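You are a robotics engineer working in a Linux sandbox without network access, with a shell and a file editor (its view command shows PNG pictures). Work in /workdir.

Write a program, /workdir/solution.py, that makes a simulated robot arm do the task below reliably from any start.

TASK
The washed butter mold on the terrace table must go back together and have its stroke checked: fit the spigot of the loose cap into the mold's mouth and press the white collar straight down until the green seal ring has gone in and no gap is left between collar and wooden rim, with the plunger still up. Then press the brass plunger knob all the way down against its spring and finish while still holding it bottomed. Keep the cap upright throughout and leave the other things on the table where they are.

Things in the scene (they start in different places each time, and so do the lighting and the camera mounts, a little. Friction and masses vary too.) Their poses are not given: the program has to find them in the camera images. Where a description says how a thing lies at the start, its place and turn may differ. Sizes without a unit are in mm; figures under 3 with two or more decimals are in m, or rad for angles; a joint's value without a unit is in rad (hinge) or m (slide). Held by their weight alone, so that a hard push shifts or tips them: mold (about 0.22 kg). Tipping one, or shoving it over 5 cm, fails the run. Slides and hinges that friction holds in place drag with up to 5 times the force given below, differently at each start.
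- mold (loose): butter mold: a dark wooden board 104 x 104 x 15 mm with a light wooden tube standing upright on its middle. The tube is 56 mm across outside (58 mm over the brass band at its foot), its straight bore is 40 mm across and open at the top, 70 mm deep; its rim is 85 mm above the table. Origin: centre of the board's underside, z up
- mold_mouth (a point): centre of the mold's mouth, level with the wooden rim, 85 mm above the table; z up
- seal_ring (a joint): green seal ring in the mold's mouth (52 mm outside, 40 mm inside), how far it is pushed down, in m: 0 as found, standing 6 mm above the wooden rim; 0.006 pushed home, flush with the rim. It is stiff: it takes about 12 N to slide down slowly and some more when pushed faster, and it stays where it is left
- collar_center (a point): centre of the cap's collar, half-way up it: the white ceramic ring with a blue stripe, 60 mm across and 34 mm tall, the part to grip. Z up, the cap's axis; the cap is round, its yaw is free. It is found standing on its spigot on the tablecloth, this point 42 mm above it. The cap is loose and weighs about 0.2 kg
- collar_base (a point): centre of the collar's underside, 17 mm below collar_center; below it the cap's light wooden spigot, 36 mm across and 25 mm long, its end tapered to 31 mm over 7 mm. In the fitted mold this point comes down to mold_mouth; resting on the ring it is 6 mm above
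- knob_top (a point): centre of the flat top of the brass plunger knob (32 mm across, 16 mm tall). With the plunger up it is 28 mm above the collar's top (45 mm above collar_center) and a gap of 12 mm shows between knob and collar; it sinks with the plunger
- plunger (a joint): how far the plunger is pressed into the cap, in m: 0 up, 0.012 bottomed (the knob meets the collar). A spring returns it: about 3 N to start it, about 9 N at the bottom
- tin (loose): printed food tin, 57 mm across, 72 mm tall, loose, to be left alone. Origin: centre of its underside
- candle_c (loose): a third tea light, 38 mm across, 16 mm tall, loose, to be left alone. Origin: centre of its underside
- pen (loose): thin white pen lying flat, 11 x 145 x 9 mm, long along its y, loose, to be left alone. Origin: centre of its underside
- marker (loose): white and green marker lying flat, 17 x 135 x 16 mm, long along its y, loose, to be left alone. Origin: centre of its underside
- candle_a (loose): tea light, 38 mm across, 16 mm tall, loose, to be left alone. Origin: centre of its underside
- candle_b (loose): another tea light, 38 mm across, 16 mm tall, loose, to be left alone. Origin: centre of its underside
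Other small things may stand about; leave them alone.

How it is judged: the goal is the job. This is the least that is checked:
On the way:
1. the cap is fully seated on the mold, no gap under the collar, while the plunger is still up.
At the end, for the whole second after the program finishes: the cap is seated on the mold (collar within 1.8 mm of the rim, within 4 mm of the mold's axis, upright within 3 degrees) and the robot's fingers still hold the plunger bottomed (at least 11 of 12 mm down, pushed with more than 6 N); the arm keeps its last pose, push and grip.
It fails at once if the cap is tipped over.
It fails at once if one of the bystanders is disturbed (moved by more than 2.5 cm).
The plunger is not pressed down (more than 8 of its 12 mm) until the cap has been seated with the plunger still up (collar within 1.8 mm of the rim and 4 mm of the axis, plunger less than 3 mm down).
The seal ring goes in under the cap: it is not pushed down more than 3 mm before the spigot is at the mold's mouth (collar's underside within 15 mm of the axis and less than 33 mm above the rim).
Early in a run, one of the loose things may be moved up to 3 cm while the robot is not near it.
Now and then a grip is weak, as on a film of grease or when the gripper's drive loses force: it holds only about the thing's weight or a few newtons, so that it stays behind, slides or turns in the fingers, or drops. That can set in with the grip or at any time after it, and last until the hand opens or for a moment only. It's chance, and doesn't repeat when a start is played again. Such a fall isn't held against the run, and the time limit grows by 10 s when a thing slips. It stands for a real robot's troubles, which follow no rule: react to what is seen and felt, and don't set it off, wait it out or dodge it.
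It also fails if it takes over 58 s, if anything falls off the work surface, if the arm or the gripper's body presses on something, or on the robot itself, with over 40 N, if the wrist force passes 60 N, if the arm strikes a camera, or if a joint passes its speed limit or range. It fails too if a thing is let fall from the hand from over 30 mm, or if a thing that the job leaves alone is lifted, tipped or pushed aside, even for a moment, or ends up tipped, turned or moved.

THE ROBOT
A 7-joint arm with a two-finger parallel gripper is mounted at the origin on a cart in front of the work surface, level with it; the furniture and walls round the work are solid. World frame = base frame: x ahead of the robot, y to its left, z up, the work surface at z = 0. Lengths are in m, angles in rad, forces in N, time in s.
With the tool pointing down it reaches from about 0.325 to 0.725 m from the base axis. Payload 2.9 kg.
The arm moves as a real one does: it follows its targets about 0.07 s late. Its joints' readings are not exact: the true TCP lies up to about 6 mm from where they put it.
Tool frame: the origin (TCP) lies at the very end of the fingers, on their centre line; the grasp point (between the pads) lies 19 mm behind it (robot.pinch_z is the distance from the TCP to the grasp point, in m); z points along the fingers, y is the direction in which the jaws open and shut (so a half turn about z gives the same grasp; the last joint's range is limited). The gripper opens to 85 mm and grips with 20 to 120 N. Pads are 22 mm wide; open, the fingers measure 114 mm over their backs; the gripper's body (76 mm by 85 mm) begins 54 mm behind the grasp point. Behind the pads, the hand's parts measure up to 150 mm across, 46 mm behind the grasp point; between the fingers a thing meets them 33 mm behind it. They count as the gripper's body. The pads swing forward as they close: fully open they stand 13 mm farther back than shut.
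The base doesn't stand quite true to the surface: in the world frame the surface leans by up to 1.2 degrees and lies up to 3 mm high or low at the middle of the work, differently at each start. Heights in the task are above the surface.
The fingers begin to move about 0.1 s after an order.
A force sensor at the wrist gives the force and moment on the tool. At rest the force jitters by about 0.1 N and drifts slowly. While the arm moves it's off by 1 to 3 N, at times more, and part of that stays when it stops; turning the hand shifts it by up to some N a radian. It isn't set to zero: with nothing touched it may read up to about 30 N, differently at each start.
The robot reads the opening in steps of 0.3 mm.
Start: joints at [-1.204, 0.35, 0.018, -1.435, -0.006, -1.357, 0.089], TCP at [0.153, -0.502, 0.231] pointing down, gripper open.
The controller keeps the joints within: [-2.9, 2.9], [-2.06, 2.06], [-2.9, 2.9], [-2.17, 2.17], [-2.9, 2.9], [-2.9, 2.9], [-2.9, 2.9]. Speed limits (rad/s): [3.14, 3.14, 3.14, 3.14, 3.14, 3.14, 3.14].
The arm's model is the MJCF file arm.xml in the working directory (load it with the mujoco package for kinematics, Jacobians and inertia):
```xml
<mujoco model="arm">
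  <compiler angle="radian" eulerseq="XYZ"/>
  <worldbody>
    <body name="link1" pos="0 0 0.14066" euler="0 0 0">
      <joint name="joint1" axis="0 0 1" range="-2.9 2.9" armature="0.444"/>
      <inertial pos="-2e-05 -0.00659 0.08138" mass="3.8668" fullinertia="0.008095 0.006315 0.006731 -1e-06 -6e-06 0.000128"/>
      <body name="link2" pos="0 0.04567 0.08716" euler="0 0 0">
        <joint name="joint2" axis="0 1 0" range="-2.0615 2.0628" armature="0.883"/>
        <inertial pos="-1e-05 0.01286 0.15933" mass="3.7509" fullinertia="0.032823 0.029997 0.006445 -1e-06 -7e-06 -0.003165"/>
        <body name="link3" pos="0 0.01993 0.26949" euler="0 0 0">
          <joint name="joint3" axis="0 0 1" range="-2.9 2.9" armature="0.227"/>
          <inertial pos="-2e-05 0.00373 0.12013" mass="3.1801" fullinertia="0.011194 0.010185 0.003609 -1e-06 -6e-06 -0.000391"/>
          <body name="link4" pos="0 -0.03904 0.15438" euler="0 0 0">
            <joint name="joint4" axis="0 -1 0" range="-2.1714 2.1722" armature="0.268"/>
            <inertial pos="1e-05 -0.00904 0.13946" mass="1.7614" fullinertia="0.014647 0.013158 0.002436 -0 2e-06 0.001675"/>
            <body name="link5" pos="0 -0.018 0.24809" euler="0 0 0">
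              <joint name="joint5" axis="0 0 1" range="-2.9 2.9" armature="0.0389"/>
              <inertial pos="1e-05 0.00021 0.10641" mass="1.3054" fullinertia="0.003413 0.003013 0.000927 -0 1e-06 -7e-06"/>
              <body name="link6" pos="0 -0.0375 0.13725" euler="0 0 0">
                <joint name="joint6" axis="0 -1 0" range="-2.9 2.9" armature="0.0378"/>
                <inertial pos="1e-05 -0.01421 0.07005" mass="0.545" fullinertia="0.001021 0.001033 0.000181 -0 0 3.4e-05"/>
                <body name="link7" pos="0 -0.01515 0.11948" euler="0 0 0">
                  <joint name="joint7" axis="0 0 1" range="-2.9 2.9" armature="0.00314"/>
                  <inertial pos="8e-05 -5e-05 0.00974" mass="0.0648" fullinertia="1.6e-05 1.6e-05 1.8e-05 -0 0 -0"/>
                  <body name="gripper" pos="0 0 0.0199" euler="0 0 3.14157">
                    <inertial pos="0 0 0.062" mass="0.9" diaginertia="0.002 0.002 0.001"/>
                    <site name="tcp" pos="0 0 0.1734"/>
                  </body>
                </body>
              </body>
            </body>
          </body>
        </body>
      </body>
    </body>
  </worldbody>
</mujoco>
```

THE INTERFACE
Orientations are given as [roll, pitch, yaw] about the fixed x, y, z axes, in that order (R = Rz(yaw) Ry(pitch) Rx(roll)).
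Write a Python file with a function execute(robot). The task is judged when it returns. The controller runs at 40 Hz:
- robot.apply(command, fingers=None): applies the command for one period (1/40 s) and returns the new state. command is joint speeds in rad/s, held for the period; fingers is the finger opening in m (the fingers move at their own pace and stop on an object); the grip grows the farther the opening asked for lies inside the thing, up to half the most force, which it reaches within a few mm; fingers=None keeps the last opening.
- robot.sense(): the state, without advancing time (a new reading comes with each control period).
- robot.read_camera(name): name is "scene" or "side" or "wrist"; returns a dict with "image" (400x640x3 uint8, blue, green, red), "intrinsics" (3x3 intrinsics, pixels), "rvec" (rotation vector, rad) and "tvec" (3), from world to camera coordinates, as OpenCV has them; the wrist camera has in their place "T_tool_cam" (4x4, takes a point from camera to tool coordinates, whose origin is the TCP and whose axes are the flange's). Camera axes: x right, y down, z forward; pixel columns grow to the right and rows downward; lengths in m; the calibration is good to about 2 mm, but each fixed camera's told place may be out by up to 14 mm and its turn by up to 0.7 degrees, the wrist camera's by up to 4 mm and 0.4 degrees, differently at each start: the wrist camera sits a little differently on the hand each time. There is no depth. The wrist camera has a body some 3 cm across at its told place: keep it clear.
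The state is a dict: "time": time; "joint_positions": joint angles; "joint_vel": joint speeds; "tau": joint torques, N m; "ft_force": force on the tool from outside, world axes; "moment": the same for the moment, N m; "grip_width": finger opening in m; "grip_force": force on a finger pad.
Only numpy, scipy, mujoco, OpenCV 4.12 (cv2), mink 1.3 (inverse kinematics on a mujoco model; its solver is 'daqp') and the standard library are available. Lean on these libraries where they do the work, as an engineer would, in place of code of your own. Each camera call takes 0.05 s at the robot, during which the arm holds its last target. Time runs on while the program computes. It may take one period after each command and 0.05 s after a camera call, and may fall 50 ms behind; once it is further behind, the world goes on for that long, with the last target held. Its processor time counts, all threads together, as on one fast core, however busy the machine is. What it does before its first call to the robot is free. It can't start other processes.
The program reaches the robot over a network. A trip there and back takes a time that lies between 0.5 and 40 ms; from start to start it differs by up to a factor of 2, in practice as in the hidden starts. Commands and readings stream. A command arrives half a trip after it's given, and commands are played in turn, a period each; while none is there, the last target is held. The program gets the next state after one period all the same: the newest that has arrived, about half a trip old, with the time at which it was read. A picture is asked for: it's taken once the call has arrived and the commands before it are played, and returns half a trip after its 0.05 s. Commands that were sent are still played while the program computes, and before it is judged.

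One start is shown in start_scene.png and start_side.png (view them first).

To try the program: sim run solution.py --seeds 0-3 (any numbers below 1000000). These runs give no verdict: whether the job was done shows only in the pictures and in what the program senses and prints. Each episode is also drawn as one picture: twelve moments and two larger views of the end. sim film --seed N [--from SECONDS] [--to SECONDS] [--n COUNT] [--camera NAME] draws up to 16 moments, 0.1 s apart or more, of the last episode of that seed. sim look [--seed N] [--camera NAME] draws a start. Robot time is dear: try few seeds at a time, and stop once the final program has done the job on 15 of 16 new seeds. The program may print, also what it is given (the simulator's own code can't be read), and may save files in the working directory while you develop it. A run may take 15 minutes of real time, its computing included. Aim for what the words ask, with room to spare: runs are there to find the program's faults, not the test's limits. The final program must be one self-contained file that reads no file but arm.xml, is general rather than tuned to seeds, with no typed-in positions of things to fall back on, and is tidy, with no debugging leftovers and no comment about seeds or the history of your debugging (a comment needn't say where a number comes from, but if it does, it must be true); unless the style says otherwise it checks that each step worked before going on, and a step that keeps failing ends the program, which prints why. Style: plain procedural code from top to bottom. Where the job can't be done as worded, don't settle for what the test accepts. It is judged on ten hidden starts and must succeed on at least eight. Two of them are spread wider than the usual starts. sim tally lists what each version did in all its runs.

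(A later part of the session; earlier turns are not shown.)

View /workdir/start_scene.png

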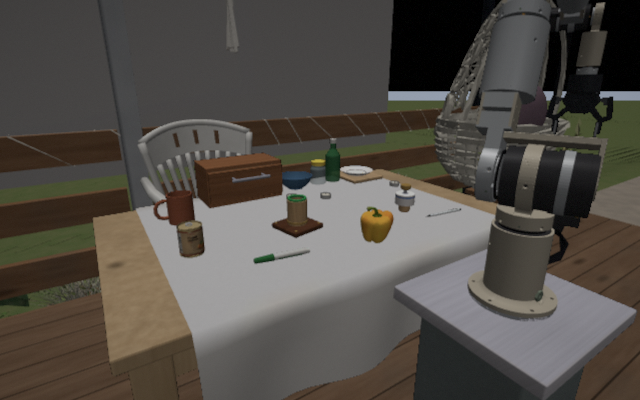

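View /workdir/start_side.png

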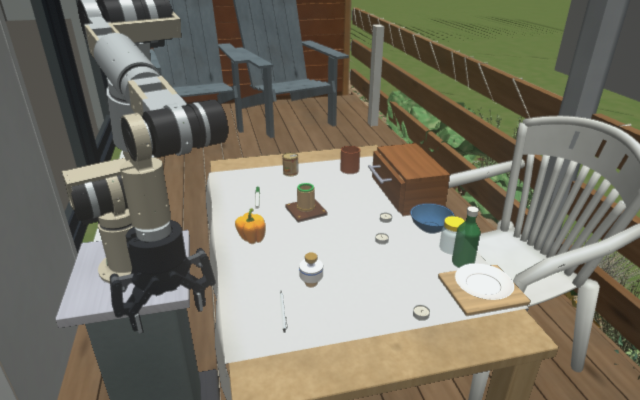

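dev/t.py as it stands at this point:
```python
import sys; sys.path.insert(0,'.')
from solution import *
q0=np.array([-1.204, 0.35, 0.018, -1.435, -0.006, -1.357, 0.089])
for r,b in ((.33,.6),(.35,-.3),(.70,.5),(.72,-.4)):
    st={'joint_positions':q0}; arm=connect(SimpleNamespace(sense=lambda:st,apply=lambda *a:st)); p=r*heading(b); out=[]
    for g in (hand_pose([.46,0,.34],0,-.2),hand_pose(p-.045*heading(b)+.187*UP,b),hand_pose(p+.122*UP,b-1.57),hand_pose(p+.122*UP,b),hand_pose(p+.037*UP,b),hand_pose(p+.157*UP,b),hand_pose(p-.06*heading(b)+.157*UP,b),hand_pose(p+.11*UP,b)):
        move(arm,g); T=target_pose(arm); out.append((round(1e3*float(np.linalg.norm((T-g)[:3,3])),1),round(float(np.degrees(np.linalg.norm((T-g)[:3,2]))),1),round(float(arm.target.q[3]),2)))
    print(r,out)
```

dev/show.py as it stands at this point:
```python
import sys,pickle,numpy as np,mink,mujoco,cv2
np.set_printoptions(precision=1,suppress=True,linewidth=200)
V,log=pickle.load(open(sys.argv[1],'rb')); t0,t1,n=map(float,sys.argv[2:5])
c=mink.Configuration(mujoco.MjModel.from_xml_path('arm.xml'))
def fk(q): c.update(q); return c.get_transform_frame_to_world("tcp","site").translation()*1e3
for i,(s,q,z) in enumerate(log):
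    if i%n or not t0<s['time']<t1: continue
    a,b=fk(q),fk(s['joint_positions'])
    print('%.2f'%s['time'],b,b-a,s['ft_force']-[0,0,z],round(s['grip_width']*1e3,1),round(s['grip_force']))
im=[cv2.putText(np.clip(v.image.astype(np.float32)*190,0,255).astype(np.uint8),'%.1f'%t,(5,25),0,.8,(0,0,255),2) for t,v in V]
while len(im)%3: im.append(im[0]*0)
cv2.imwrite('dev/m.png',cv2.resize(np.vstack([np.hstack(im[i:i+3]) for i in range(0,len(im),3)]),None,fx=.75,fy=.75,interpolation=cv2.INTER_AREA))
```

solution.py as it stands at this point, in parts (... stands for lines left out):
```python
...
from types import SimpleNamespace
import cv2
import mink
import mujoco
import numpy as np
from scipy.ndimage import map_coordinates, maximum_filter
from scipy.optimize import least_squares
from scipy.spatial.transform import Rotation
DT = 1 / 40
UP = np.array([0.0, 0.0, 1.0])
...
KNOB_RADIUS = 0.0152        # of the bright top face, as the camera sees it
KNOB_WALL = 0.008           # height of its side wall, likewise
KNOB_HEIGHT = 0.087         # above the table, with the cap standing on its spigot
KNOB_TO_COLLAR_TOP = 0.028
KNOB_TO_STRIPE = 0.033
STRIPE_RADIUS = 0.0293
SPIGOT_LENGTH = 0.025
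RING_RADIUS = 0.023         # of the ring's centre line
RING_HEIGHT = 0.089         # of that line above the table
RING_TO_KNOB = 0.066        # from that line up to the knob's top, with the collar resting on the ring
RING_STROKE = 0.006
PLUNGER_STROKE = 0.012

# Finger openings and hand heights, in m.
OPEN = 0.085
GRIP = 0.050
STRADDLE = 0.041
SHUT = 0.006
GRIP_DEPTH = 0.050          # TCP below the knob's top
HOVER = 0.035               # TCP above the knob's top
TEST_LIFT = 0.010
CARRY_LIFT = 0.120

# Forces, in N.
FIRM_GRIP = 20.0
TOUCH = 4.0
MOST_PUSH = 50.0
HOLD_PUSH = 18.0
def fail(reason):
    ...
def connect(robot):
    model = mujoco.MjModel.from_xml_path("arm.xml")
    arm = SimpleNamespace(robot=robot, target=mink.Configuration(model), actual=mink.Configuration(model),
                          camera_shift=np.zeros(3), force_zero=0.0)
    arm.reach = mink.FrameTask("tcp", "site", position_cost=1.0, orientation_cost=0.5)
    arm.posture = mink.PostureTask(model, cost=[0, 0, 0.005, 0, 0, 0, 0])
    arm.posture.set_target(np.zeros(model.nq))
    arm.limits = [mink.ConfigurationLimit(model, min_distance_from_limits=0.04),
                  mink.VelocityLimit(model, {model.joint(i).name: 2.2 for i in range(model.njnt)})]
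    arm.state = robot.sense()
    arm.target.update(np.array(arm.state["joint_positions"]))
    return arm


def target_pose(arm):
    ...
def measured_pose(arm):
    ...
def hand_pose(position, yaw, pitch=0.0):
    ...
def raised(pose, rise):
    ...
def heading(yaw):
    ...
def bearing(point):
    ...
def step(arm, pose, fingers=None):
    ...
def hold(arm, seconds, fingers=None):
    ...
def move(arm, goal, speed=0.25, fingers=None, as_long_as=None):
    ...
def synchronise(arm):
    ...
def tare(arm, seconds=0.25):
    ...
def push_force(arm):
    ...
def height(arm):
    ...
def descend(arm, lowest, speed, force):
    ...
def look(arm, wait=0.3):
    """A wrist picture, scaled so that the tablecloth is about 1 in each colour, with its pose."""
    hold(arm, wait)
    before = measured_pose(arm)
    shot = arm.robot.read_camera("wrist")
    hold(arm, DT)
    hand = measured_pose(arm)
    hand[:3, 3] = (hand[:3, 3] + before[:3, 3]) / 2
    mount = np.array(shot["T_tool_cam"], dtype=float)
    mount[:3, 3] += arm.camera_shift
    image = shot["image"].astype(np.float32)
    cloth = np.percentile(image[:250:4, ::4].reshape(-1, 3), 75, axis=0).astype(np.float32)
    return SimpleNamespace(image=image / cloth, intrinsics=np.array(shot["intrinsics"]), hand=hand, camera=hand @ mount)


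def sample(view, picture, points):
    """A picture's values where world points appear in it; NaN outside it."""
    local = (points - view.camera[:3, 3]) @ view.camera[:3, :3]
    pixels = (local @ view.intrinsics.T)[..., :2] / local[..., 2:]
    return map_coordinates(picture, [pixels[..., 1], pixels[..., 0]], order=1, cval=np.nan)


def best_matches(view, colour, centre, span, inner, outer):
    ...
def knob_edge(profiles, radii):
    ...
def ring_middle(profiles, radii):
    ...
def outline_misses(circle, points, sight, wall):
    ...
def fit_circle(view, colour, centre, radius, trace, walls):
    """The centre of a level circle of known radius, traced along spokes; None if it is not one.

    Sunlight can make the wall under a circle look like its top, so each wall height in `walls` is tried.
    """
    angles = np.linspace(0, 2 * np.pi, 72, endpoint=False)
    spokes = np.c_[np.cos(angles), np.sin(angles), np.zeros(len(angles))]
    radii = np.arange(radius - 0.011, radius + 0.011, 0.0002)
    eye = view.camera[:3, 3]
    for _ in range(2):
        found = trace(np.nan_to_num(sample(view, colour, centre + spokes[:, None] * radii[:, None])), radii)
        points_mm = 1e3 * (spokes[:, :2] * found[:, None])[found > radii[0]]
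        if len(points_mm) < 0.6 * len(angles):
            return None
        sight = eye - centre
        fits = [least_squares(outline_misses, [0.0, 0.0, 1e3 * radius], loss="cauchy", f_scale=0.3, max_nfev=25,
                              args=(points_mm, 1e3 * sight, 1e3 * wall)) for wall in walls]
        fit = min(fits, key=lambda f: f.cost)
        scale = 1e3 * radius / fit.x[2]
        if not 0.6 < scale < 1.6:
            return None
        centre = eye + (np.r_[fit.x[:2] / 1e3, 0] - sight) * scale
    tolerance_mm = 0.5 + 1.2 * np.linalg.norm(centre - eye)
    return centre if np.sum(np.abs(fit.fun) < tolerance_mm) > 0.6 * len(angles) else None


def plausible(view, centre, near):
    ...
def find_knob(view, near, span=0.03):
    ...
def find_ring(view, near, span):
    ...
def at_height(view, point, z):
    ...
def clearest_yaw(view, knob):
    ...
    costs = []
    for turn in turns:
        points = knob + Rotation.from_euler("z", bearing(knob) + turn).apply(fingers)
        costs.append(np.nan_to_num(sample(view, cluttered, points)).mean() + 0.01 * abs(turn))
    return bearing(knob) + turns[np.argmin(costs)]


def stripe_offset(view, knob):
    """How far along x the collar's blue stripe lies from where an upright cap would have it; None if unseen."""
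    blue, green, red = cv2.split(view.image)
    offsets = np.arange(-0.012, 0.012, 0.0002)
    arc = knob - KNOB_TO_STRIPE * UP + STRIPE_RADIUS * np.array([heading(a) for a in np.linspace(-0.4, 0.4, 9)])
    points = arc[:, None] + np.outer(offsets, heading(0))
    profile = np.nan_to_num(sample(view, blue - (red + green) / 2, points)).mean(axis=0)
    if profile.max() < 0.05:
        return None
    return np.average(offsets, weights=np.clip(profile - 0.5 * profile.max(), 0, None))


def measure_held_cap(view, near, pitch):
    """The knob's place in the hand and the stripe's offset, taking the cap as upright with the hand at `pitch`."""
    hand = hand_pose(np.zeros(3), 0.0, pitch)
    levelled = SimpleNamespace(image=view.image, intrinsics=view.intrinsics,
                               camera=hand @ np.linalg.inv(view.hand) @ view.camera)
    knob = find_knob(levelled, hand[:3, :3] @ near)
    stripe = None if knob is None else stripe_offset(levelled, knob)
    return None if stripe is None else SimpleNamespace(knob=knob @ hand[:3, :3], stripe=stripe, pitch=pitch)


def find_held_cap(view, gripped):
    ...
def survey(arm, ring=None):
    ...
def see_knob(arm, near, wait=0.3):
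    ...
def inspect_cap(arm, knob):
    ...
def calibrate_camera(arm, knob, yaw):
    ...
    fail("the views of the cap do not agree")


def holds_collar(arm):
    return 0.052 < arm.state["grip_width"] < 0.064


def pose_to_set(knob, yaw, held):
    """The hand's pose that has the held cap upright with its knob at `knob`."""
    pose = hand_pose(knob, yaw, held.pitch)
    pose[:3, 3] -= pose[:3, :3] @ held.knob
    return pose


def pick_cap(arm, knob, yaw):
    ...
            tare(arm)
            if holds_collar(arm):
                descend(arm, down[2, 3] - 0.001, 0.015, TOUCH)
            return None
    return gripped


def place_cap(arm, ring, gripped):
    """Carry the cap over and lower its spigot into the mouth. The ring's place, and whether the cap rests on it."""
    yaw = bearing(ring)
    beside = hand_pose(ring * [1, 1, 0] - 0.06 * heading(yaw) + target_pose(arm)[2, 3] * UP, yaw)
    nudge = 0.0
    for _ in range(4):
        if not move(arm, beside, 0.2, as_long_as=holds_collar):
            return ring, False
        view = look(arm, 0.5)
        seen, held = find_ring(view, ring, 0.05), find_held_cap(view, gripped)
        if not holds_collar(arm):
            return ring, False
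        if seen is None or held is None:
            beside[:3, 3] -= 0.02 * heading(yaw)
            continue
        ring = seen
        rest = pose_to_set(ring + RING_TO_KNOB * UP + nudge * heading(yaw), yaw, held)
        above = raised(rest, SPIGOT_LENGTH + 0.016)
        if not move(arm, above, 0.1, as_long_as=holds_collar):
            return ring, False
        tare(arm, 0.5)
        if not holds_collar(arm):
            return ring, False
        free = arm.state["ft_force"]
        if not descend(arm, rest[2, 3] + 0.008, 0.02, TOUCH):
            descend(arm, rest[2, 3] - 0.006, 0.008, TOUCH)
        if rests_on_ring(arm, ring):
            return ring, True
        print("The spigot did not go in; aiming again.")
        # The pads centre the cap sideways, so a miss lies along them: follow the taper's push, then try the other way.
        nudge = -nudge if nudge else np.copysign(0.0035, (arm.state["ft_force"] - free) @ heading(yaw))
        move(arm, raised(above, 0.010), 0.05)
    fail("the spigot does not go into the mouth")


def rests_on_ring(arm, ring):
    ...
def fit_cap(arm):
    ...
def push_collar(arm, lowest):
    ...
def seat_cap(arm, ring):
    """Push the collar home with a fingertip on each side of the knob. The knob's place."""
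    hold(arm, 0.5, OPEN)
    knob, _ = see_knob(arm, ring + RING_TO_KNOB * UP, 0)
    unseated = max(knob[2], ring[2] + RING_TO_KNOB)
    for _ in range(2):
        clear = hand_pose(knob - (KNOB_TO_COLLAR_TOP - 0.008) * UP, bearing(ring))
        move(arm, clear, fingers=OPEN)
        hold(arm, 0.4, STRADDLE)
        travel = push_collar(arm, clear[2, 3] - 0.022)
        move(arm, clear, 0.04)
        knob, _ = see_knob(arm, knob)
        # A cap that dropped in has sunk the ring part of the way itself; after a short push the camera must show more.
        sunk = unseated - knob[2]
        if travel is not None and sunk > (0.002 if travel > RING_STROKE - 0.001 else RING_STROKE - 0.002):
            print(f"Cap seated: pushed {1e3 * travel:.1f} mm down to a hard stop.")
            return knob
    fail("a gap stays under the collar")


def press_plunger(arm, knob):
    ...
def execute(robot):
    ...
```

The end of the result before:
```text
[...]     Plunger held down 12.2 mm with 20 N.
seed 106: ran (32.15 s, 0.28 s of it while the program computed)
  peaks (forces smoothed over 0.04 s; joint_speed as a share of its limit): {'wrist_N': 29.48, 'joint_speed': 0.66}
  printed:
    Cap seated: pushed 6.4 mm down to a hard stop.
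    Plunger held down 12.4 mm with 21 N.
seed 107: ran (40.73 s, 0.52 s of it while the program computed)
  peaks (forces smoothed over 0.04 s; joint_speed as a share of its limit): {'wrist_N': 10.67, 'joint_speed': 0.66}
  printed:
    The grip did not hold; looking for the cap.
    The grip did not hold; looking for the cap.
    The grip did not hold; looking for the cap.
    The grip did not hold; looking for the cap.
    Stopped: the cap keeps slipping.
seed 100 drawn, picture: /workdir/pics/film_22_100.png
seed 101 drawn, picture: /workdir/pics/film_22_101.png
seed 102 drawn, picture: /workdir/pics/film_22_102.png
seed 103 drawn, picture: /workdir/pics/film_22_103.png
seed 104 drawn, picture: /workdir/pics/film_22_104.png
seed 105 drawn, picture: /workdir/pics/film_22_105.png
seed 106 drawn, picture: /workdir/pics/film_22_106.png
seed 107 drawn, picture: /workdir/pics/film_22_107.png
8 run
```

```bash
cd /workdir; cat solution.py dev/wrap.py > dev_run.py; sim run dev_run.py --seeds 102,107
```

View /workdir/pics/film_22_104.png

```text
seed 102: ran (32.16 s, 0.12 s of it while the program computed)
  peaks (forces smoothed over 0.04 s; joint_speed as a share of its limit): {'wrist_N': 10.5, 'joint_speed': 0.67}
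  printed:
    The grip did not hold; looking for the cap.
    The grip did not hold; looking for the cap.
    The grip did not hold; looking for the cap.
    The grip did not hold; looking for the cap.
    Stopped: the cap keeps slipping.
    after 1s: push [-1.5, -1.4, -1.5, -1.5, -1.4]
    dev/log_8174720.pkl
seed 107: ran (35.17 s, 0.13 s of it while the program computed)
  peaks (forces smoothed over 0.04 s; joint_speed as a share of its limit): {'wrist_N': 9.54, 'joint_speed': 0.66}
  printed:
    The grip did not hold; looking for the cap.
    The grip did not hold; looking for the cap.
    The grip did not hold; looking for the cap.
    The grip did not hold; looking for the cap.
    Stopped: the cap keeps slipping.
    after 1s: push [1.6, 1.6, 1.6, 1.5, 1.5]
    dev/log_7848351.pkl
seed 102 drawn, picture: /workdir/pics/film_24_102.png
seed 107 drawn, picture: /workdir/pics/film_24_107.png
2 run
```

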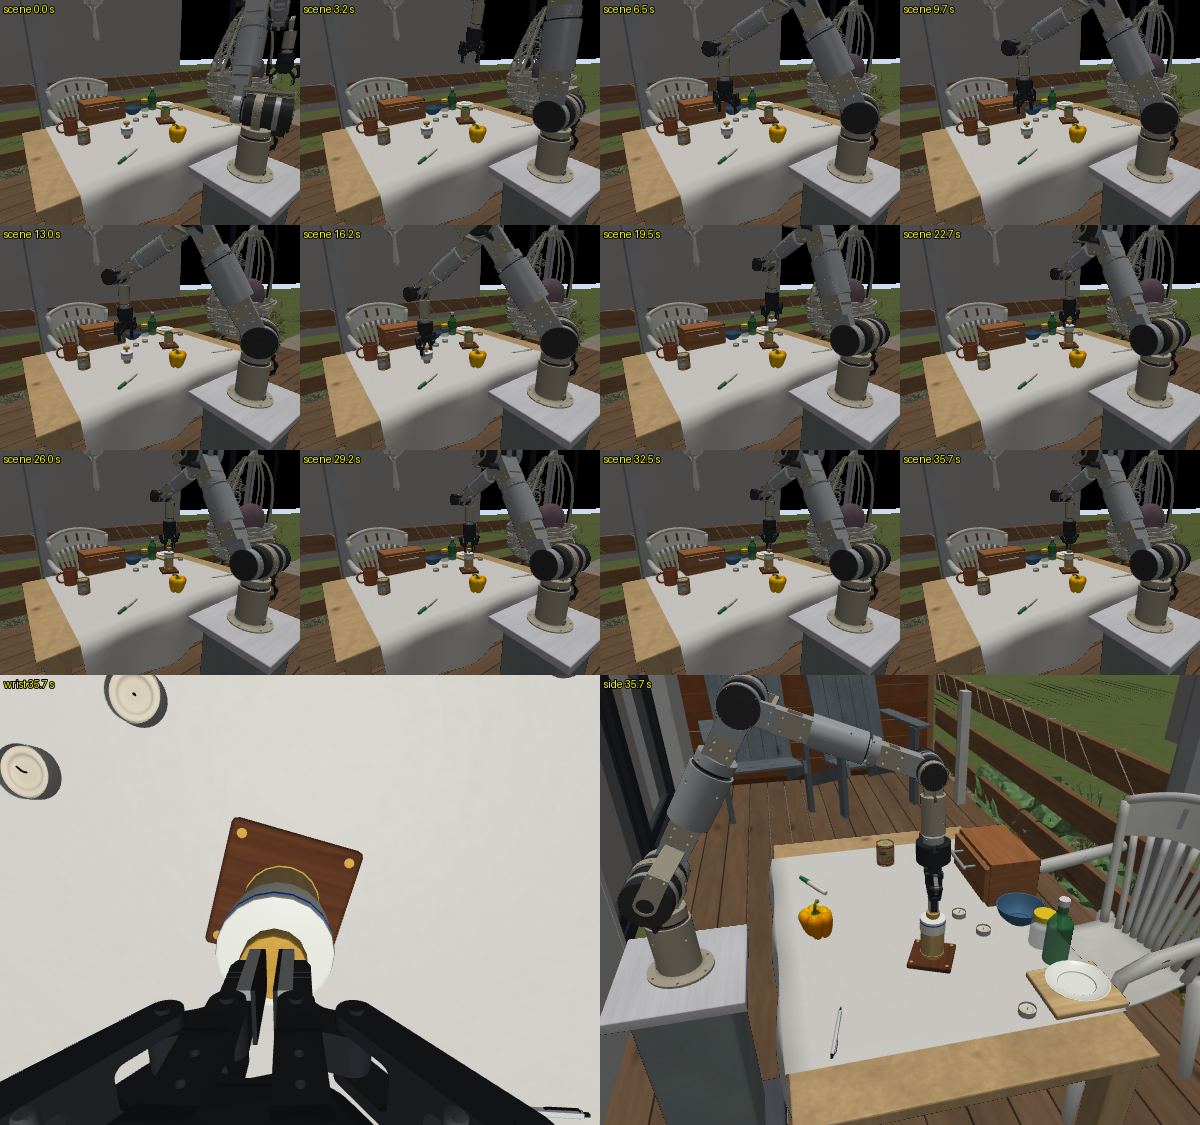

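```bash
cd /workdir; cat > dev/t.py <<'E'
import sys,pickle,glob,time; sys.path.insert(0,'.')
from solution import *
np.set_printoptions(precision=1,suppress=True,linewidth=200)
out=[]
for f in ('dev/log_8174720.pkl','dev/log_7848351.pkl'):
    V,log=pickle.load(open(f,'rb')); n=0
    for t,v in V:
        v.image=v.image.astype(np.float32)
        s=min(log,key=lambda l:abs(l[0]['time']-t))[0]
        if s['grip_width']<.075:
            h=measure_held_cap(v,-.05*UP,0); k=find_knob(v,v.hand[:3,3]+.05*UP)
            print(round(t,1),s['grip_width'],s['grip_force'],h and h.knob*1e3,k); n+=1
            if n<3: out.append(cv2.resize(np.clip(v.image[180:400,190:420]*200,0,255).astype(np.uint8),None,fx=3,fy=3))
cv2.imwrite('dev/m2.png',np.vstack([np.hstack(out[:2]),np.hstack(out[2:])]))
E
python dev/t.py
```

View /workdir/dev/m2.png

```text
15.9 0.05815700000000001 64.61547054292168 None None
20.0 0.05815700000000001 63.66370840725722 None None
24.1 0.05815700000000001 64.0657750563696 None None
28.2 0.057846 63.53619000641629 None None
16.0 0.05815700000000001 64.45365713210776 [  3.6   2.3 -51.8] None
16.6 0.05815700000000001 64.29714515805244 [  3.4   2.3 -51.6] [0.4 0.1 0.1]
23.2 0.057846 63.65419669251423 None [0.4 0.1 0.1]
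27.2 0.057846 63.8123090776935 None None
31.2 0.05815700000000001 64.2702404782176 None [0.4 0.1 0.1]
```

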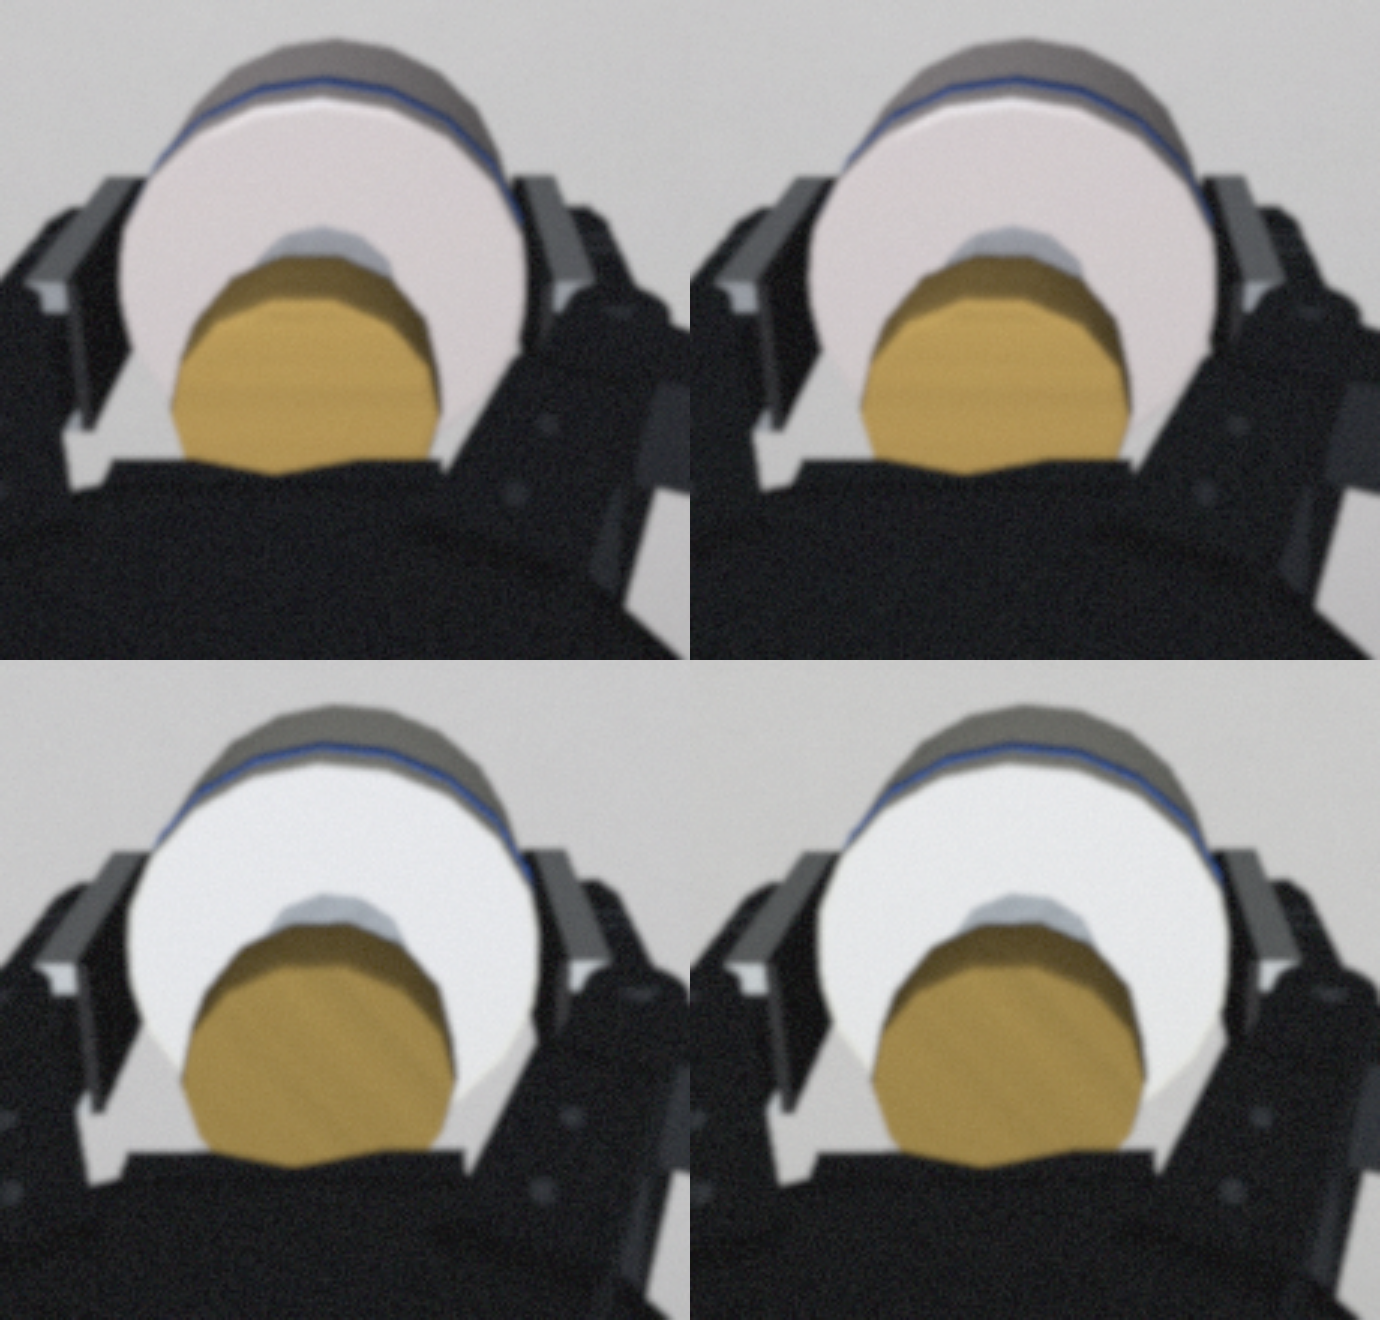

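```bash
cd /workdir; cat > dev/t.py <<'E'
import sys,pickle,glob,time; sys.path.insert(0,'.')
from solution import *
np.set_printoptions(precision=1,suppress=True,linewidth=200)
for f in sorted(glob.glob('dev/log_*.pkl')):
    V,log=pickle.load(open(f,'rb')); v=V[0][1]; M=np.linalg.inv(v.hand)@v.camera; w=V[-1][1]; M2=np.linalg.inv(w.hand)@w.camera
    palm=np.argmax(V[1][1].image[300:,270,1]<.3)+300
    print(f,M[:3,3]*1e3,Rotation.from_matrix(M[:3,:3]).as_euler('xyz',degrees=True),(M2-M)[:3,3]*1e3,v.intrinsics[0,0].round(),v.intrinsics[:2,2],palm)
E
python dev/t.py; python dev/show.py dev/log_8174720.pkl 14 16.5 4
```

View /workdir/dev/m.png

```text
dev/log_13006174.pkl [  72.    11.2 -142.9] [-16.5   0.   90. ] [-2.7 -0.6  0. ] 312.0 [324.2 200.1] 341
dev/log_13393880.pkl [  72.    11.2 -142.9] [-16.5   0.   90. ] [ 1.5 -0.  -0. ] 312.0 [324.2 200.1] 365
dev/log_14512824.pkl [  72.    11.2 -142.9] [-16.5   0.   90. ] [ 0.8 -0.9  0. ] 312.0 [324.2 200.1] 358
dev/log_1971086.pkl [  72.    11.2 -142.9] [-16.5   0.   90. ] [-1.  -2.5  0. ] 312.0 [324.2 200.1] 356
dev/log_2681386.pkl [  72.    11.2 -142.9] [-16.5   0.   90. ] [ 0.6  2.2 -0. ] 312.0 [324.2 200.1] 359
dev/log_3080306.pkl [  72.    11.2 -142.9] [-16.5   0.   90. ] [ 0. -1. -0.] 312.0 [324.2 200.1] 352
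dev/log_359119.pkl [  72.    11.2 -142.9] [-16.5   0.   90. ] [-1.5  0.   0. ] 312.0 [324.2 200.1] 336
dev/log_4252914.pkl [  72.    11.2 -142.9] [-16.5   0.   90. ] [-1.3  3.5  0. ] 312.0 [324.2 200.1] 358
dev/log_7647434.pkl [  72.    11.2 -142.9] [-16.5   0.   90. ] [-2.4  0.   0. ] 312.0 [324.2 200.1] 354
dev/log_7848351.pkl [  72.    11.2 -142.9] [-16.5   0.   90. ] [0.4 0.8 0. ] 312.0 [324.2 200.1] 307
dev/log_8174720.pkl [  72.    11.2 -142.9] [-16.5   0.   90. ] [-1.1  1.8 -0. ] 312.0 [324.2 200.1] 335
dev/log_8537076.pkl [  72.    11.2 -142.9] [-16.5   0.   90. ] [-4.6  0.  -0. ] 312.0 [324.2 200.1] 351
dev/log_9291916.pkl [  72.    11.2 -142.9] [-16.5   0.   90. ] [ 0.1 -1.3  0. ] 312.0 [324.2 200.1] 322
14.06 [411.8  86.7  87. ] [ 2.2  1.2 13.9] [ 9.7 -6.5 -1.4] 84.9 0
14.16 [411.6  86.5  72.1] [ 2.1  1.  13.7] [ 9.2 -6.6 -1.2] 84.9 0
14.26 [411.5  86.4  57.5] [ 1.9  0.9 11.1] [ 8.4 -6.5 -1.7] 84.9 0
14.36 [411.3  86.3  46. ] [1.7 0.8 6.8] [ 8.7 -7.3 -1.9] 84.9 0
14.46 [410.7  86.1  39. ] [1.1 0.6 2.3] [ 8.8 -7.  -1.8] 84.9 0
14.56 [410.4  86.   36.7] [0.8 0.5 0.2] [ 8.7 -6.7 -1.5] 84.9 0
14.66 [410.3  85.9  36.6] [0.8 0.4 0. ] [ 8.8 -6.8 -1.1] 84.9 0
14.83 [410.1  85.9  36.5] [ 0.5  0.4 -0. ] [ 8.8 -6.8 -1.1] 84.9 0
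14.93 [410.   85.8  36.3] [-0.3  0.4  3.1] [ 8.3 -7.4 -0.9] 84.9 0
15.03 [410.9  85.7  32.6] [-0.5  0.4  3.8] [ 9.2 -7.1 -1.4] 84.9 0
15.13 [411.3  85.4  28.5] [-0.2  0.   0.1] [ 8.7 -6.5 -1.8] 84.9 0
15.23 [411.5  85.4  28.1] [ 0.1  0.1 -0.3] [ 8.6 -6.9 -1.2] 84.9 0
15.33 [411.5  85.5  28.1] [ 0.1  0.2 -0.3] [ 8.5 -6.9 -1.1] 84.9 0
15.43 [411.5  85.6  28.1] [ 0.   0.2 -0.3] [ 8.6 -7.  -1.2] 82.7 0
15.53 [411.5  85.6  28. ] [ 0.   0.2 -0.3] [ 8.6 -7.  -1.2] 69.4 0
15.63 [411.7  85.7  28.5] [0.2 0.3 0.1] [ 8.6 -4.7 10.2] 58.2 65
15.73 [411.7  85.8  28.4] [ 0.2  0.4 -0. ] [ 8.6 -5.9  9.3] 58.2 65
15.92 [411.7  85.8  28.4] [ 0.2  0.4 -0. ] [ 8.4 -6.   9.3] 58.2 65
16.02 [411.7  85.8  28.4] [ 0.2  0.4 -0. ] [ 8.4 -6.   9.3] 58.2 65
16.12 [411.7  85.7  28.1] [ 0.2  0.4 -0.3] [ 9.  -7.4 -0.6] 70.9 0
16.22 [411.5  85.7  27.9] [ 0.   0.3 -0.5] [ 8.6 -6.9 -1.3] 84.0 0
16.32 [411.3  85.6  27.9] [-0.2  0.3 -0.5] [ 8.2 -7.  -1.5] 84.9 0
16.42 [411.2  85.6  27.9] [-0.2  0.3 -0.5] [ 8.6 -7.  -1.4] 84.9 0
```

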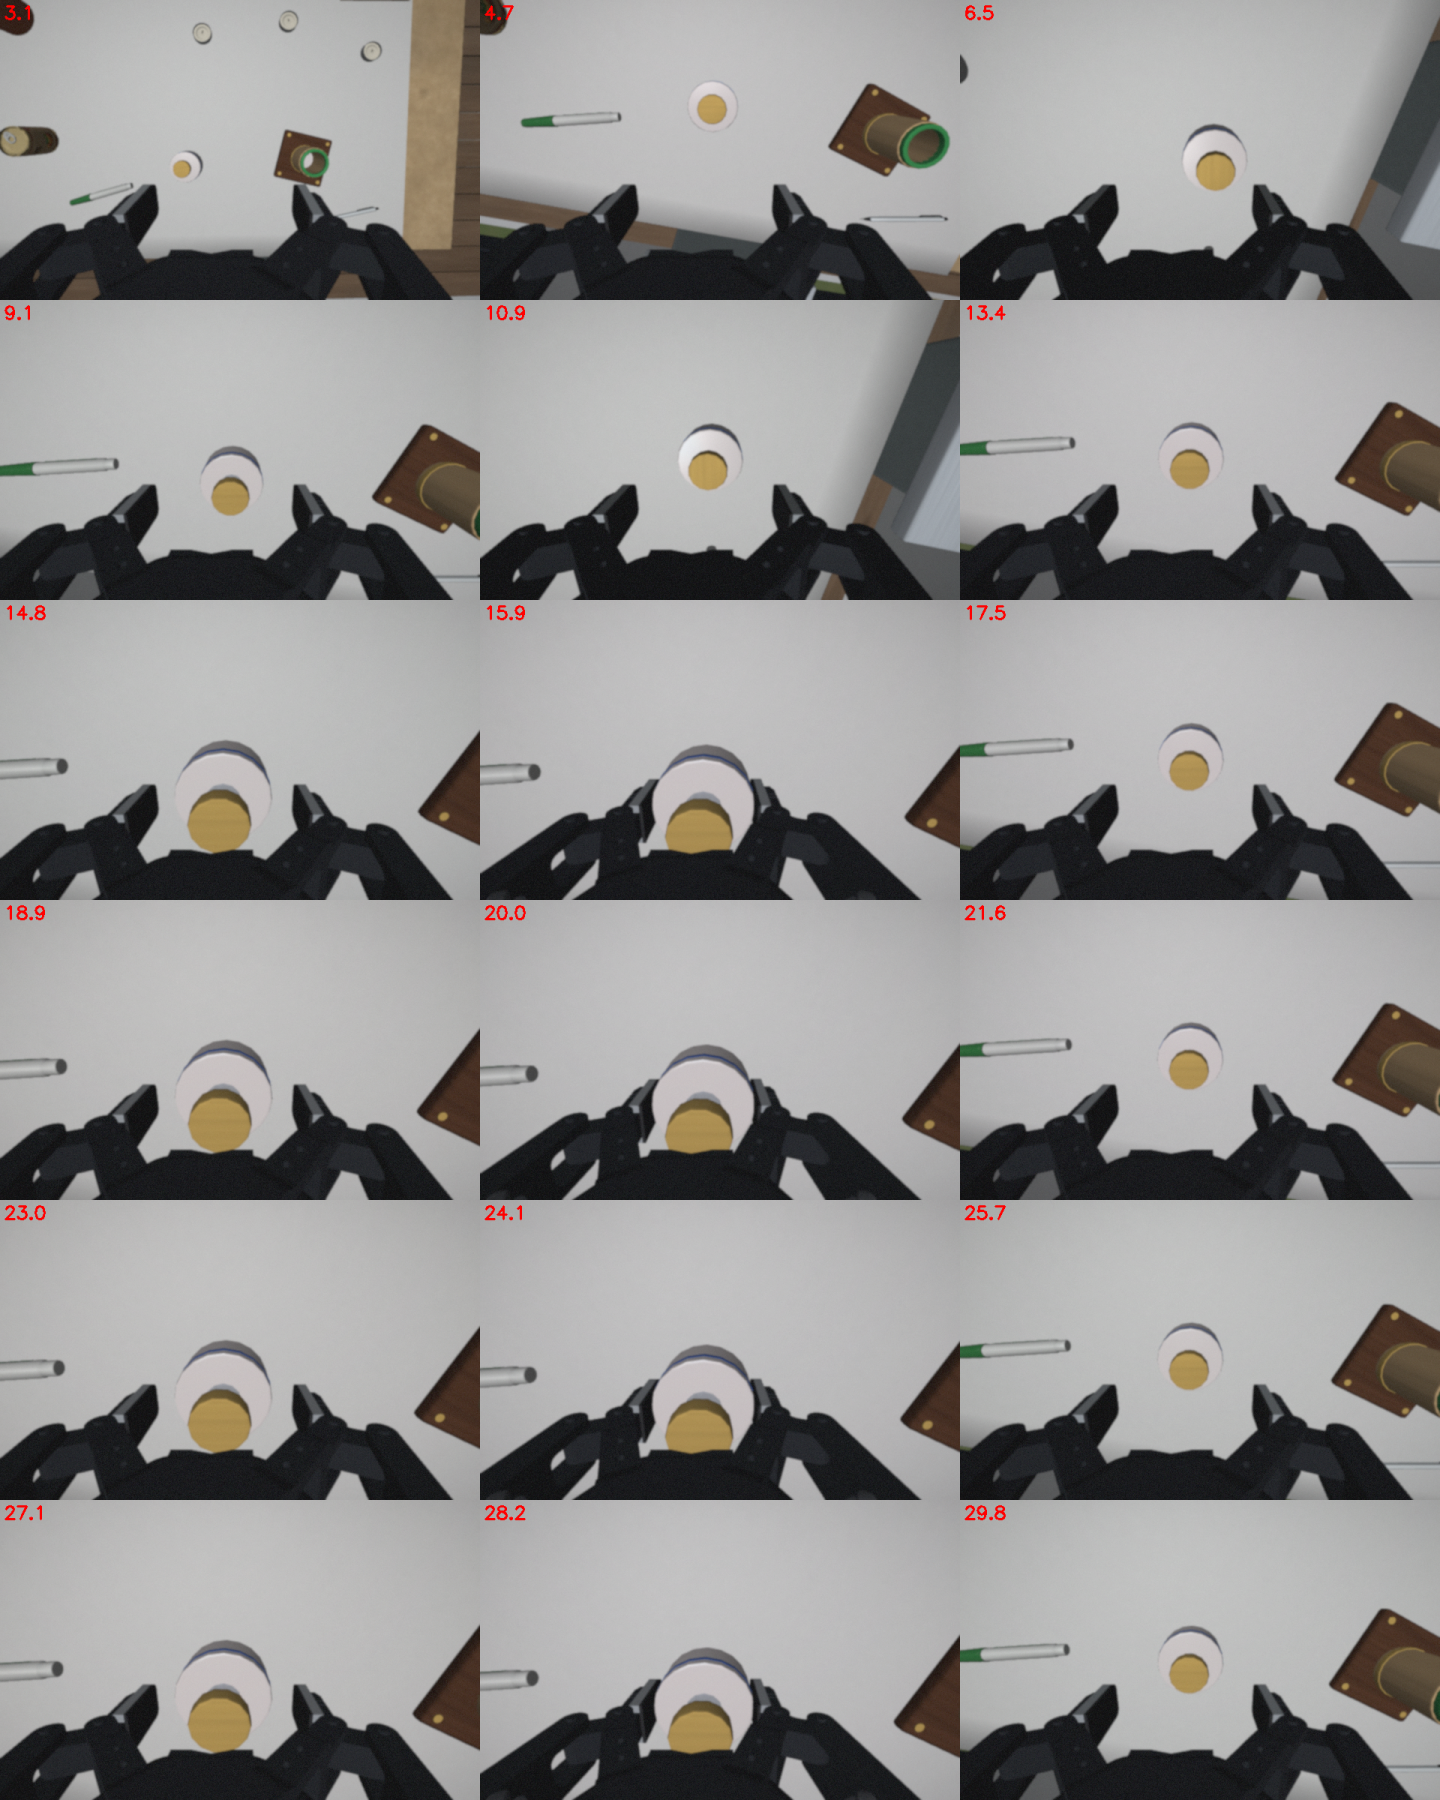

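```bash
cd /workdir; python - <<'E'
s=open('solution.py').read()
def rep(a,b):
    global s
    assert s.count(a)==1,a
    s=s.replace(a,b)
def between(a,b,new):
    global s
    i=s.index(a); j=s.index(b,i); s=s[:i]+new+s[j:]
rep("camera_shift=np.zeros(3), force_zero=0.0)","camera_shift=np.zeros(3), force_zero=0.0, unblocked=False)")
rep('''    """A wrist picture, scaled so that the tablecloth is about 1 in each colour, with its pose."""''',
'''    """A wrist picture, scaled so that the tablecloth is about 1 in each colour, with its pose.

    What has always been dark in the picture's bottom quarter is the palm; the rest is `unblocked`.
    """''')
between("    cloth = np.percentile","def sample",'''    image /= np.percentile(image[:250:4, ::4].reshape(-1, 3), 75, axis=0)
    arm.unblocked = arm.unblocked | (image[..., 1] > 0.5)
    arm.unblocked[:300] = True
    return SimpleNamespace(image=image, unblocked=arm.unblocked.astype(np.float32), hand=hand, camera=hand @ mount,
                           intrinsics=np.array(shot["intrinsics"]))


''')
between("        points_mm = 1e3","        sight = eye",'''        in_sight = sample(view, view.unblocked, centre + spokes * (found[:, None] + 0.001)) > 0.5
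        points_mm = 1e3 * (spokes[:, :2] * found[:, None])[in_sight & (found > radii[0])]
        if len(points_mm) < 0.55 * len(angles):
            return None
''')
rep("> 0.6 * len(angles) else None","> 0.6 * in_sight.sum() else None")
between("    levelled = SimpleNamespace(","    knob = find_knob(levelled",'''    levelled = SimpleNamespace(**vars(view))
    levelled.camera = hand @ np.linalg.inv(view.hand) @ view.camera
''')
rep('''def stripe_offset''','''def grip_place(view):
    """Where in the hand the knob should be: as deep as the palm leaves it in the camera's sight."""
    for depth in np.linspace(*GRIP_DEPTHS, 9):
        far_edge = np.array([[GRIP_FORWARD - KNOB_RADIUS - 0.001, y, -depth] for y in (-0.004, 0.0, 0.004)])
        if np.all(sample(view, view.unblocked, view.hand[:3, 3] + far_edge @ view.hand[:3, :3].T) > 0.5):
            break
    return np.array([GRIP_FORWARD, 0.0, -depth])


def stripe_offset''')
rep("GRIP_DEPTH = 0.050          # TCP below the knob's top\n","GRIP_DEPTHS = 0.050, 0.042  # TCP below the knob's top, at most and at least\nGRIP_FORWARD = 0.003        # cap's axis off the hand's, towards the camera\n")
between("def pose_to_set","def place_cap",'''def pose_to_set(knob, yaw, knob_in_hand, pitch=0.0):
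    """The hand's pose that brings a point of the hand, the knob's place in it, to `knob`."""
    pose = hand_pose(knob, yaw, pitch)
    pose[:3, 3] -= pose[:3, :3] @ knob_in_hand
    return pose


def pick_cap(arm, knob, yaw):
    """Grip the collar and lift the cap. How it lay in the hand when gripped, or None if the grip did not hold."""
    move(arm, hand_pose(knob + HOVER * UP, yaw))
    move(arm, pose_to_set(knob, yaw, [GRIP_FORWARD, 0.0, -0.034]), 0.08)
    knob, view = see_knob(arm, knob, 0.2)
    place = grip_place(view)
    grip = pose_to_set(knob, yaw, place)
    move(arm, grip, 0.03)
    hold(arm, 0.2)
    hold(arm, 0.5, GRIP)
    if not holds_collar(arm) or arm.state["grip_force"] < FIRM_GRIP:
        print(f"Poor grip: {1e3 * arm.state['grip_width']:.0f} mm wide, {arm.state['grip_force']:.0f} N.")
        return None
    gripped = measure_held_cap(look(arm, 0), place, 0.0)
    if gripped is None:
        print("The cap is not to be seen in the hand.")
        return None
    for lift in (TEST_LIFT, CARRY_LIFT):
        if not move(arm, raised(grip, lift), 0.12, as_long_as=holds_collar):
            return None
        held = find_held_cap(look(arm, 0.25), gripped)
        slid = np.inf if held is None else np.linalg.norm(held.knob - gripped.knob)
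        if slid > 0.0035 or arm.state["grip_force"] < FIRM_GRIP:
            print(f"The cap slid {1e3 * slid:.0f} mm in a grip of {arm.state['grip_force']:.0f} N; standing it back.")
            held = held or gripped
            down = pose_to_set(knob, yaw, held.knob, held.pitch)
            move(arm, raised(down, min(0.006, height(arm) - down[2, 3])), 0.12, as_long_as=holds_collar)
            tare(arm)
            if holds_collar(arm):
                descend(arm, down[2, 3] - 0.001, 0.015, TOUCH)
            return None
    return gripped


''')
rep("nudge * heading(yaw), yaw, held)","nudge * heading(yaw), yaw, held.knob, held.pitch)")
rep('''    knob, _ = see_knob(arm, ring + RING_TO_KNOB * UP, 0)
''','''    move(arm, hand_pose(ring + (RING_TO_KNOB - KNOB_TO_COLLAR_TOP + 0.008) * UP, bearing(ring)))
    knob, _ = see_knob(arm, ring + RING_TO_KNOB * UP, 0.2)
''')
open('solution.py','w').write(s)
E
cat > dev/t.py <<'E'
import sys,pickle,glob,time; sys.path.insert(0,'.')
from solution import *
np.set_printoptions(precision=1,suppress=True,linewidth=200)
for f in sorted(glob.glob('dev/log_*.pkl')):
    V,log=pickle.load(open(f,'rb')); u=False; out=[]
    for i,(t,v) in enumerate(V):
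        v.image=v.image.astype(np.float32); u=u|(v.image[...,1]>.5); u[:300]=True; v.unblocked=u.astype(np.float32)
        s=min(log,key=lambda l:abs(l[0]['time']-t))[0]
        if i==0: c=v.camera[:3,3]*[1,1,0]; out+=[find_knob(v,c+.087*UP,.4)*1e3,find_ring(v,c+.089*UP,.4)*1e3]
        if .052<s['grip_width']<.064 and len(out)<7:
            if len(out)==2: out.append(grip_place(V[i-1][1])*1e3)
            h=measure_held_cap(v,-.05*UP,0); out.append(h and np.r_[h.knob,h.stripe]*1e3)
    print(f[8:],*out)
E
python dev/t.py; awk 'length>120' solution.py; cat solution.py dev/wrap.py > dev_run.py; sim run dev_run.py --seeds 102,104,107
```

```text
13006174.pkl [461.2 324.1  96.3] [ 571.2 -184.1   86. ] [  3.   0. -50.] [  0.2   0.2 -48.8  -1.4] [  0.1   0.2 -48.6  -1.3] [  0.1   0.1 -48.5  -1.3] [  0.8   0.3 -49.1  -1.7]
13393880.pkl [ 631.8 -149.5   81.6] [420.9 177.5  89. ] [  3.   0. -50.] [ -0.2  -0.4 -49.7  -0.4] [ -0.3  -0.4 -49.6  -0.4] [  0.2  -0.3 -50.6  -0.6]
14512824.pkl [ 552.1 -185.3   81.7] [609.2 244.2  83. ] [  3.   0. -50.] [  0.5   0.5 -49.6   0.5] [  0.5   0.5 -49.5   0.5] [  0.3   0.5 -49.3   0.6]
1971086.pkl [ 560.9 -137.1   72.7] [577.9 267.1  84.5] [  3.   0. -50.] [  0.5   0.1 -49.3  -0.5] [  0.4   0.1 -49.2  -0.5] [  0.4   0.1 -49.2  -0.5]
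2681386.pkl [ 508.9 -171.6   81.6] [527.2 231.3  80.9] [  3.   0. -49.] [  1.9   0.2 -49.   -1.3] [  1.8   0.3 -48.8  -1.2] [  1.6   0.3 -48.6  -1.1] [  1.8   0.3 -48.8  -1.2]
3080306.pkl [ 618.6 -241.9   44.2] [533.1 232.1  78. ] [  3.   0. -48.] [ -0.2  -0.  -49.3  -0.4] [ -0.3  -0.  -49.1  -0.4] [ -0.2  -0.1 -49.3  -0.4] [ -0.4  -0.1 -49.1  -0.3]
359119.pkl [ 417.4 -100.1   75.2] [485.  167.5  84.1] [  3.   0. -50.] [ -0.1   0.6 -49.3   0.4] [  1.5   0.5 -41.3   0.5] [-14.4  -2.5 -25.6   9.5] [-11.3  -1.7 -28.9   7.9]
4252914.pkl [514.7 125.9  77.7] [ 437.2 -102.4   82.6] [  3.   0. -50.] [  0.4   1.1 -49.2  -0.3] [  0.4   1.1 -49.2  -0.3] [  1.    1.2 -50.1  -0.6]
7647434.pkl [ 508.8 -146.9   60.1] [417.1 223.4  84.8] [  3.   0. -50.] [  0.3   0.2 -48.9  -0.1] [  0.4   0.3 -49.   -0.1] [  0.7   0.3 -49.8  -0.2]
7848351.pkl [421.5 188.3  48. ] [ 536.4 -236.    79.2] [  3.   0. -46.] [  4.1   2.4 -53.1  -1.1] [  4.3   2.4 -53.2  -1.3] [ -0.4   2.4 -48.1  -1.5] [ -0.9   2.5 -47.4  -1.3]
8174720.pkl [432.2  96.   70.3] [ 442.5 -147.9   73.9] [  3.   0. -42.] [  2.2   1.7 -50.9  -0.5] [  2.4   1.7 -51.2  -0.6] [  2.3   1.7 -51.1  -0.6] [ -0.4   1.9 -48.   -0.7]
8537076.pkl [500.  264.6  98.7] [ 446.9 -230.8   77. ] [  3.   0. -50.] [ -0.1   0.4 -48.8  -0.3] [  0.2   0.4 -49.   -0.6] [  0.4   0.4 -49.4  -0.6]
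9291916.pkl [ 417.4 -100.1   75.2] [485.  167.5  84.1] [  3.   0. -49.] None None
seed 102: ran (31.32 s, 0.36 s of it while the program computed)
  peaks (forces smoothed over 0.04 s; joint_speed as a share of its limit): {'wrist_N': 29.62, 'joint_speed': 0.66}
  printed:
    Cap seated: pushed 6.4 mm down to a hard stop.
    Plunger held down 12.3 mm with 21 N.
    after 1s: push [21.3, 21.3, 21.2, 21.2, 21.2]
    dev/log_10075475.pkl
seed 104: ran (33.06 s, 0.12 s of it while the program computed)
  peaks (forces smoothed over 0.04 s; joint_speed as a share of its limit): {'wrist_N': 28.56, 'joint_speed': 0.66}
  printed:
    Cap seated: pushed 6.4 mm down to a hard stop.
    Plunger held down 12.4 mm with 20 N.
    after 1s: push [20.1, 20.1, 20.0, 20.1, 20.0]
    dev/log_2465931.pkl
seed 107: ran (41.47 s, 0.2 s of it while the program computed)
  peaks (forces smoothed over 0.04 s; joint_speed as a share of its limit): {'wrist_N': 28.3, 'joint_speed': 0.66}
  printed:
    The spigot did not go in; aiming again.
    Cap seated: pushed 6.2 mm down to a hard stop.
    Plunger held down 12.2 mm with 20 N.
    after 1s: push [19.8, 19.7, 19.8, 19.8, 19.8]
    dev/log_977298.pkl
seed 102 drawn, picture: /workdir/pics/film_27_102.png
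seed 104 drawn, picture: /workdir/pics/film_27_104.png
seed 107 drawn, picture: /workdir/pics/film_27_107.png
3 run
```

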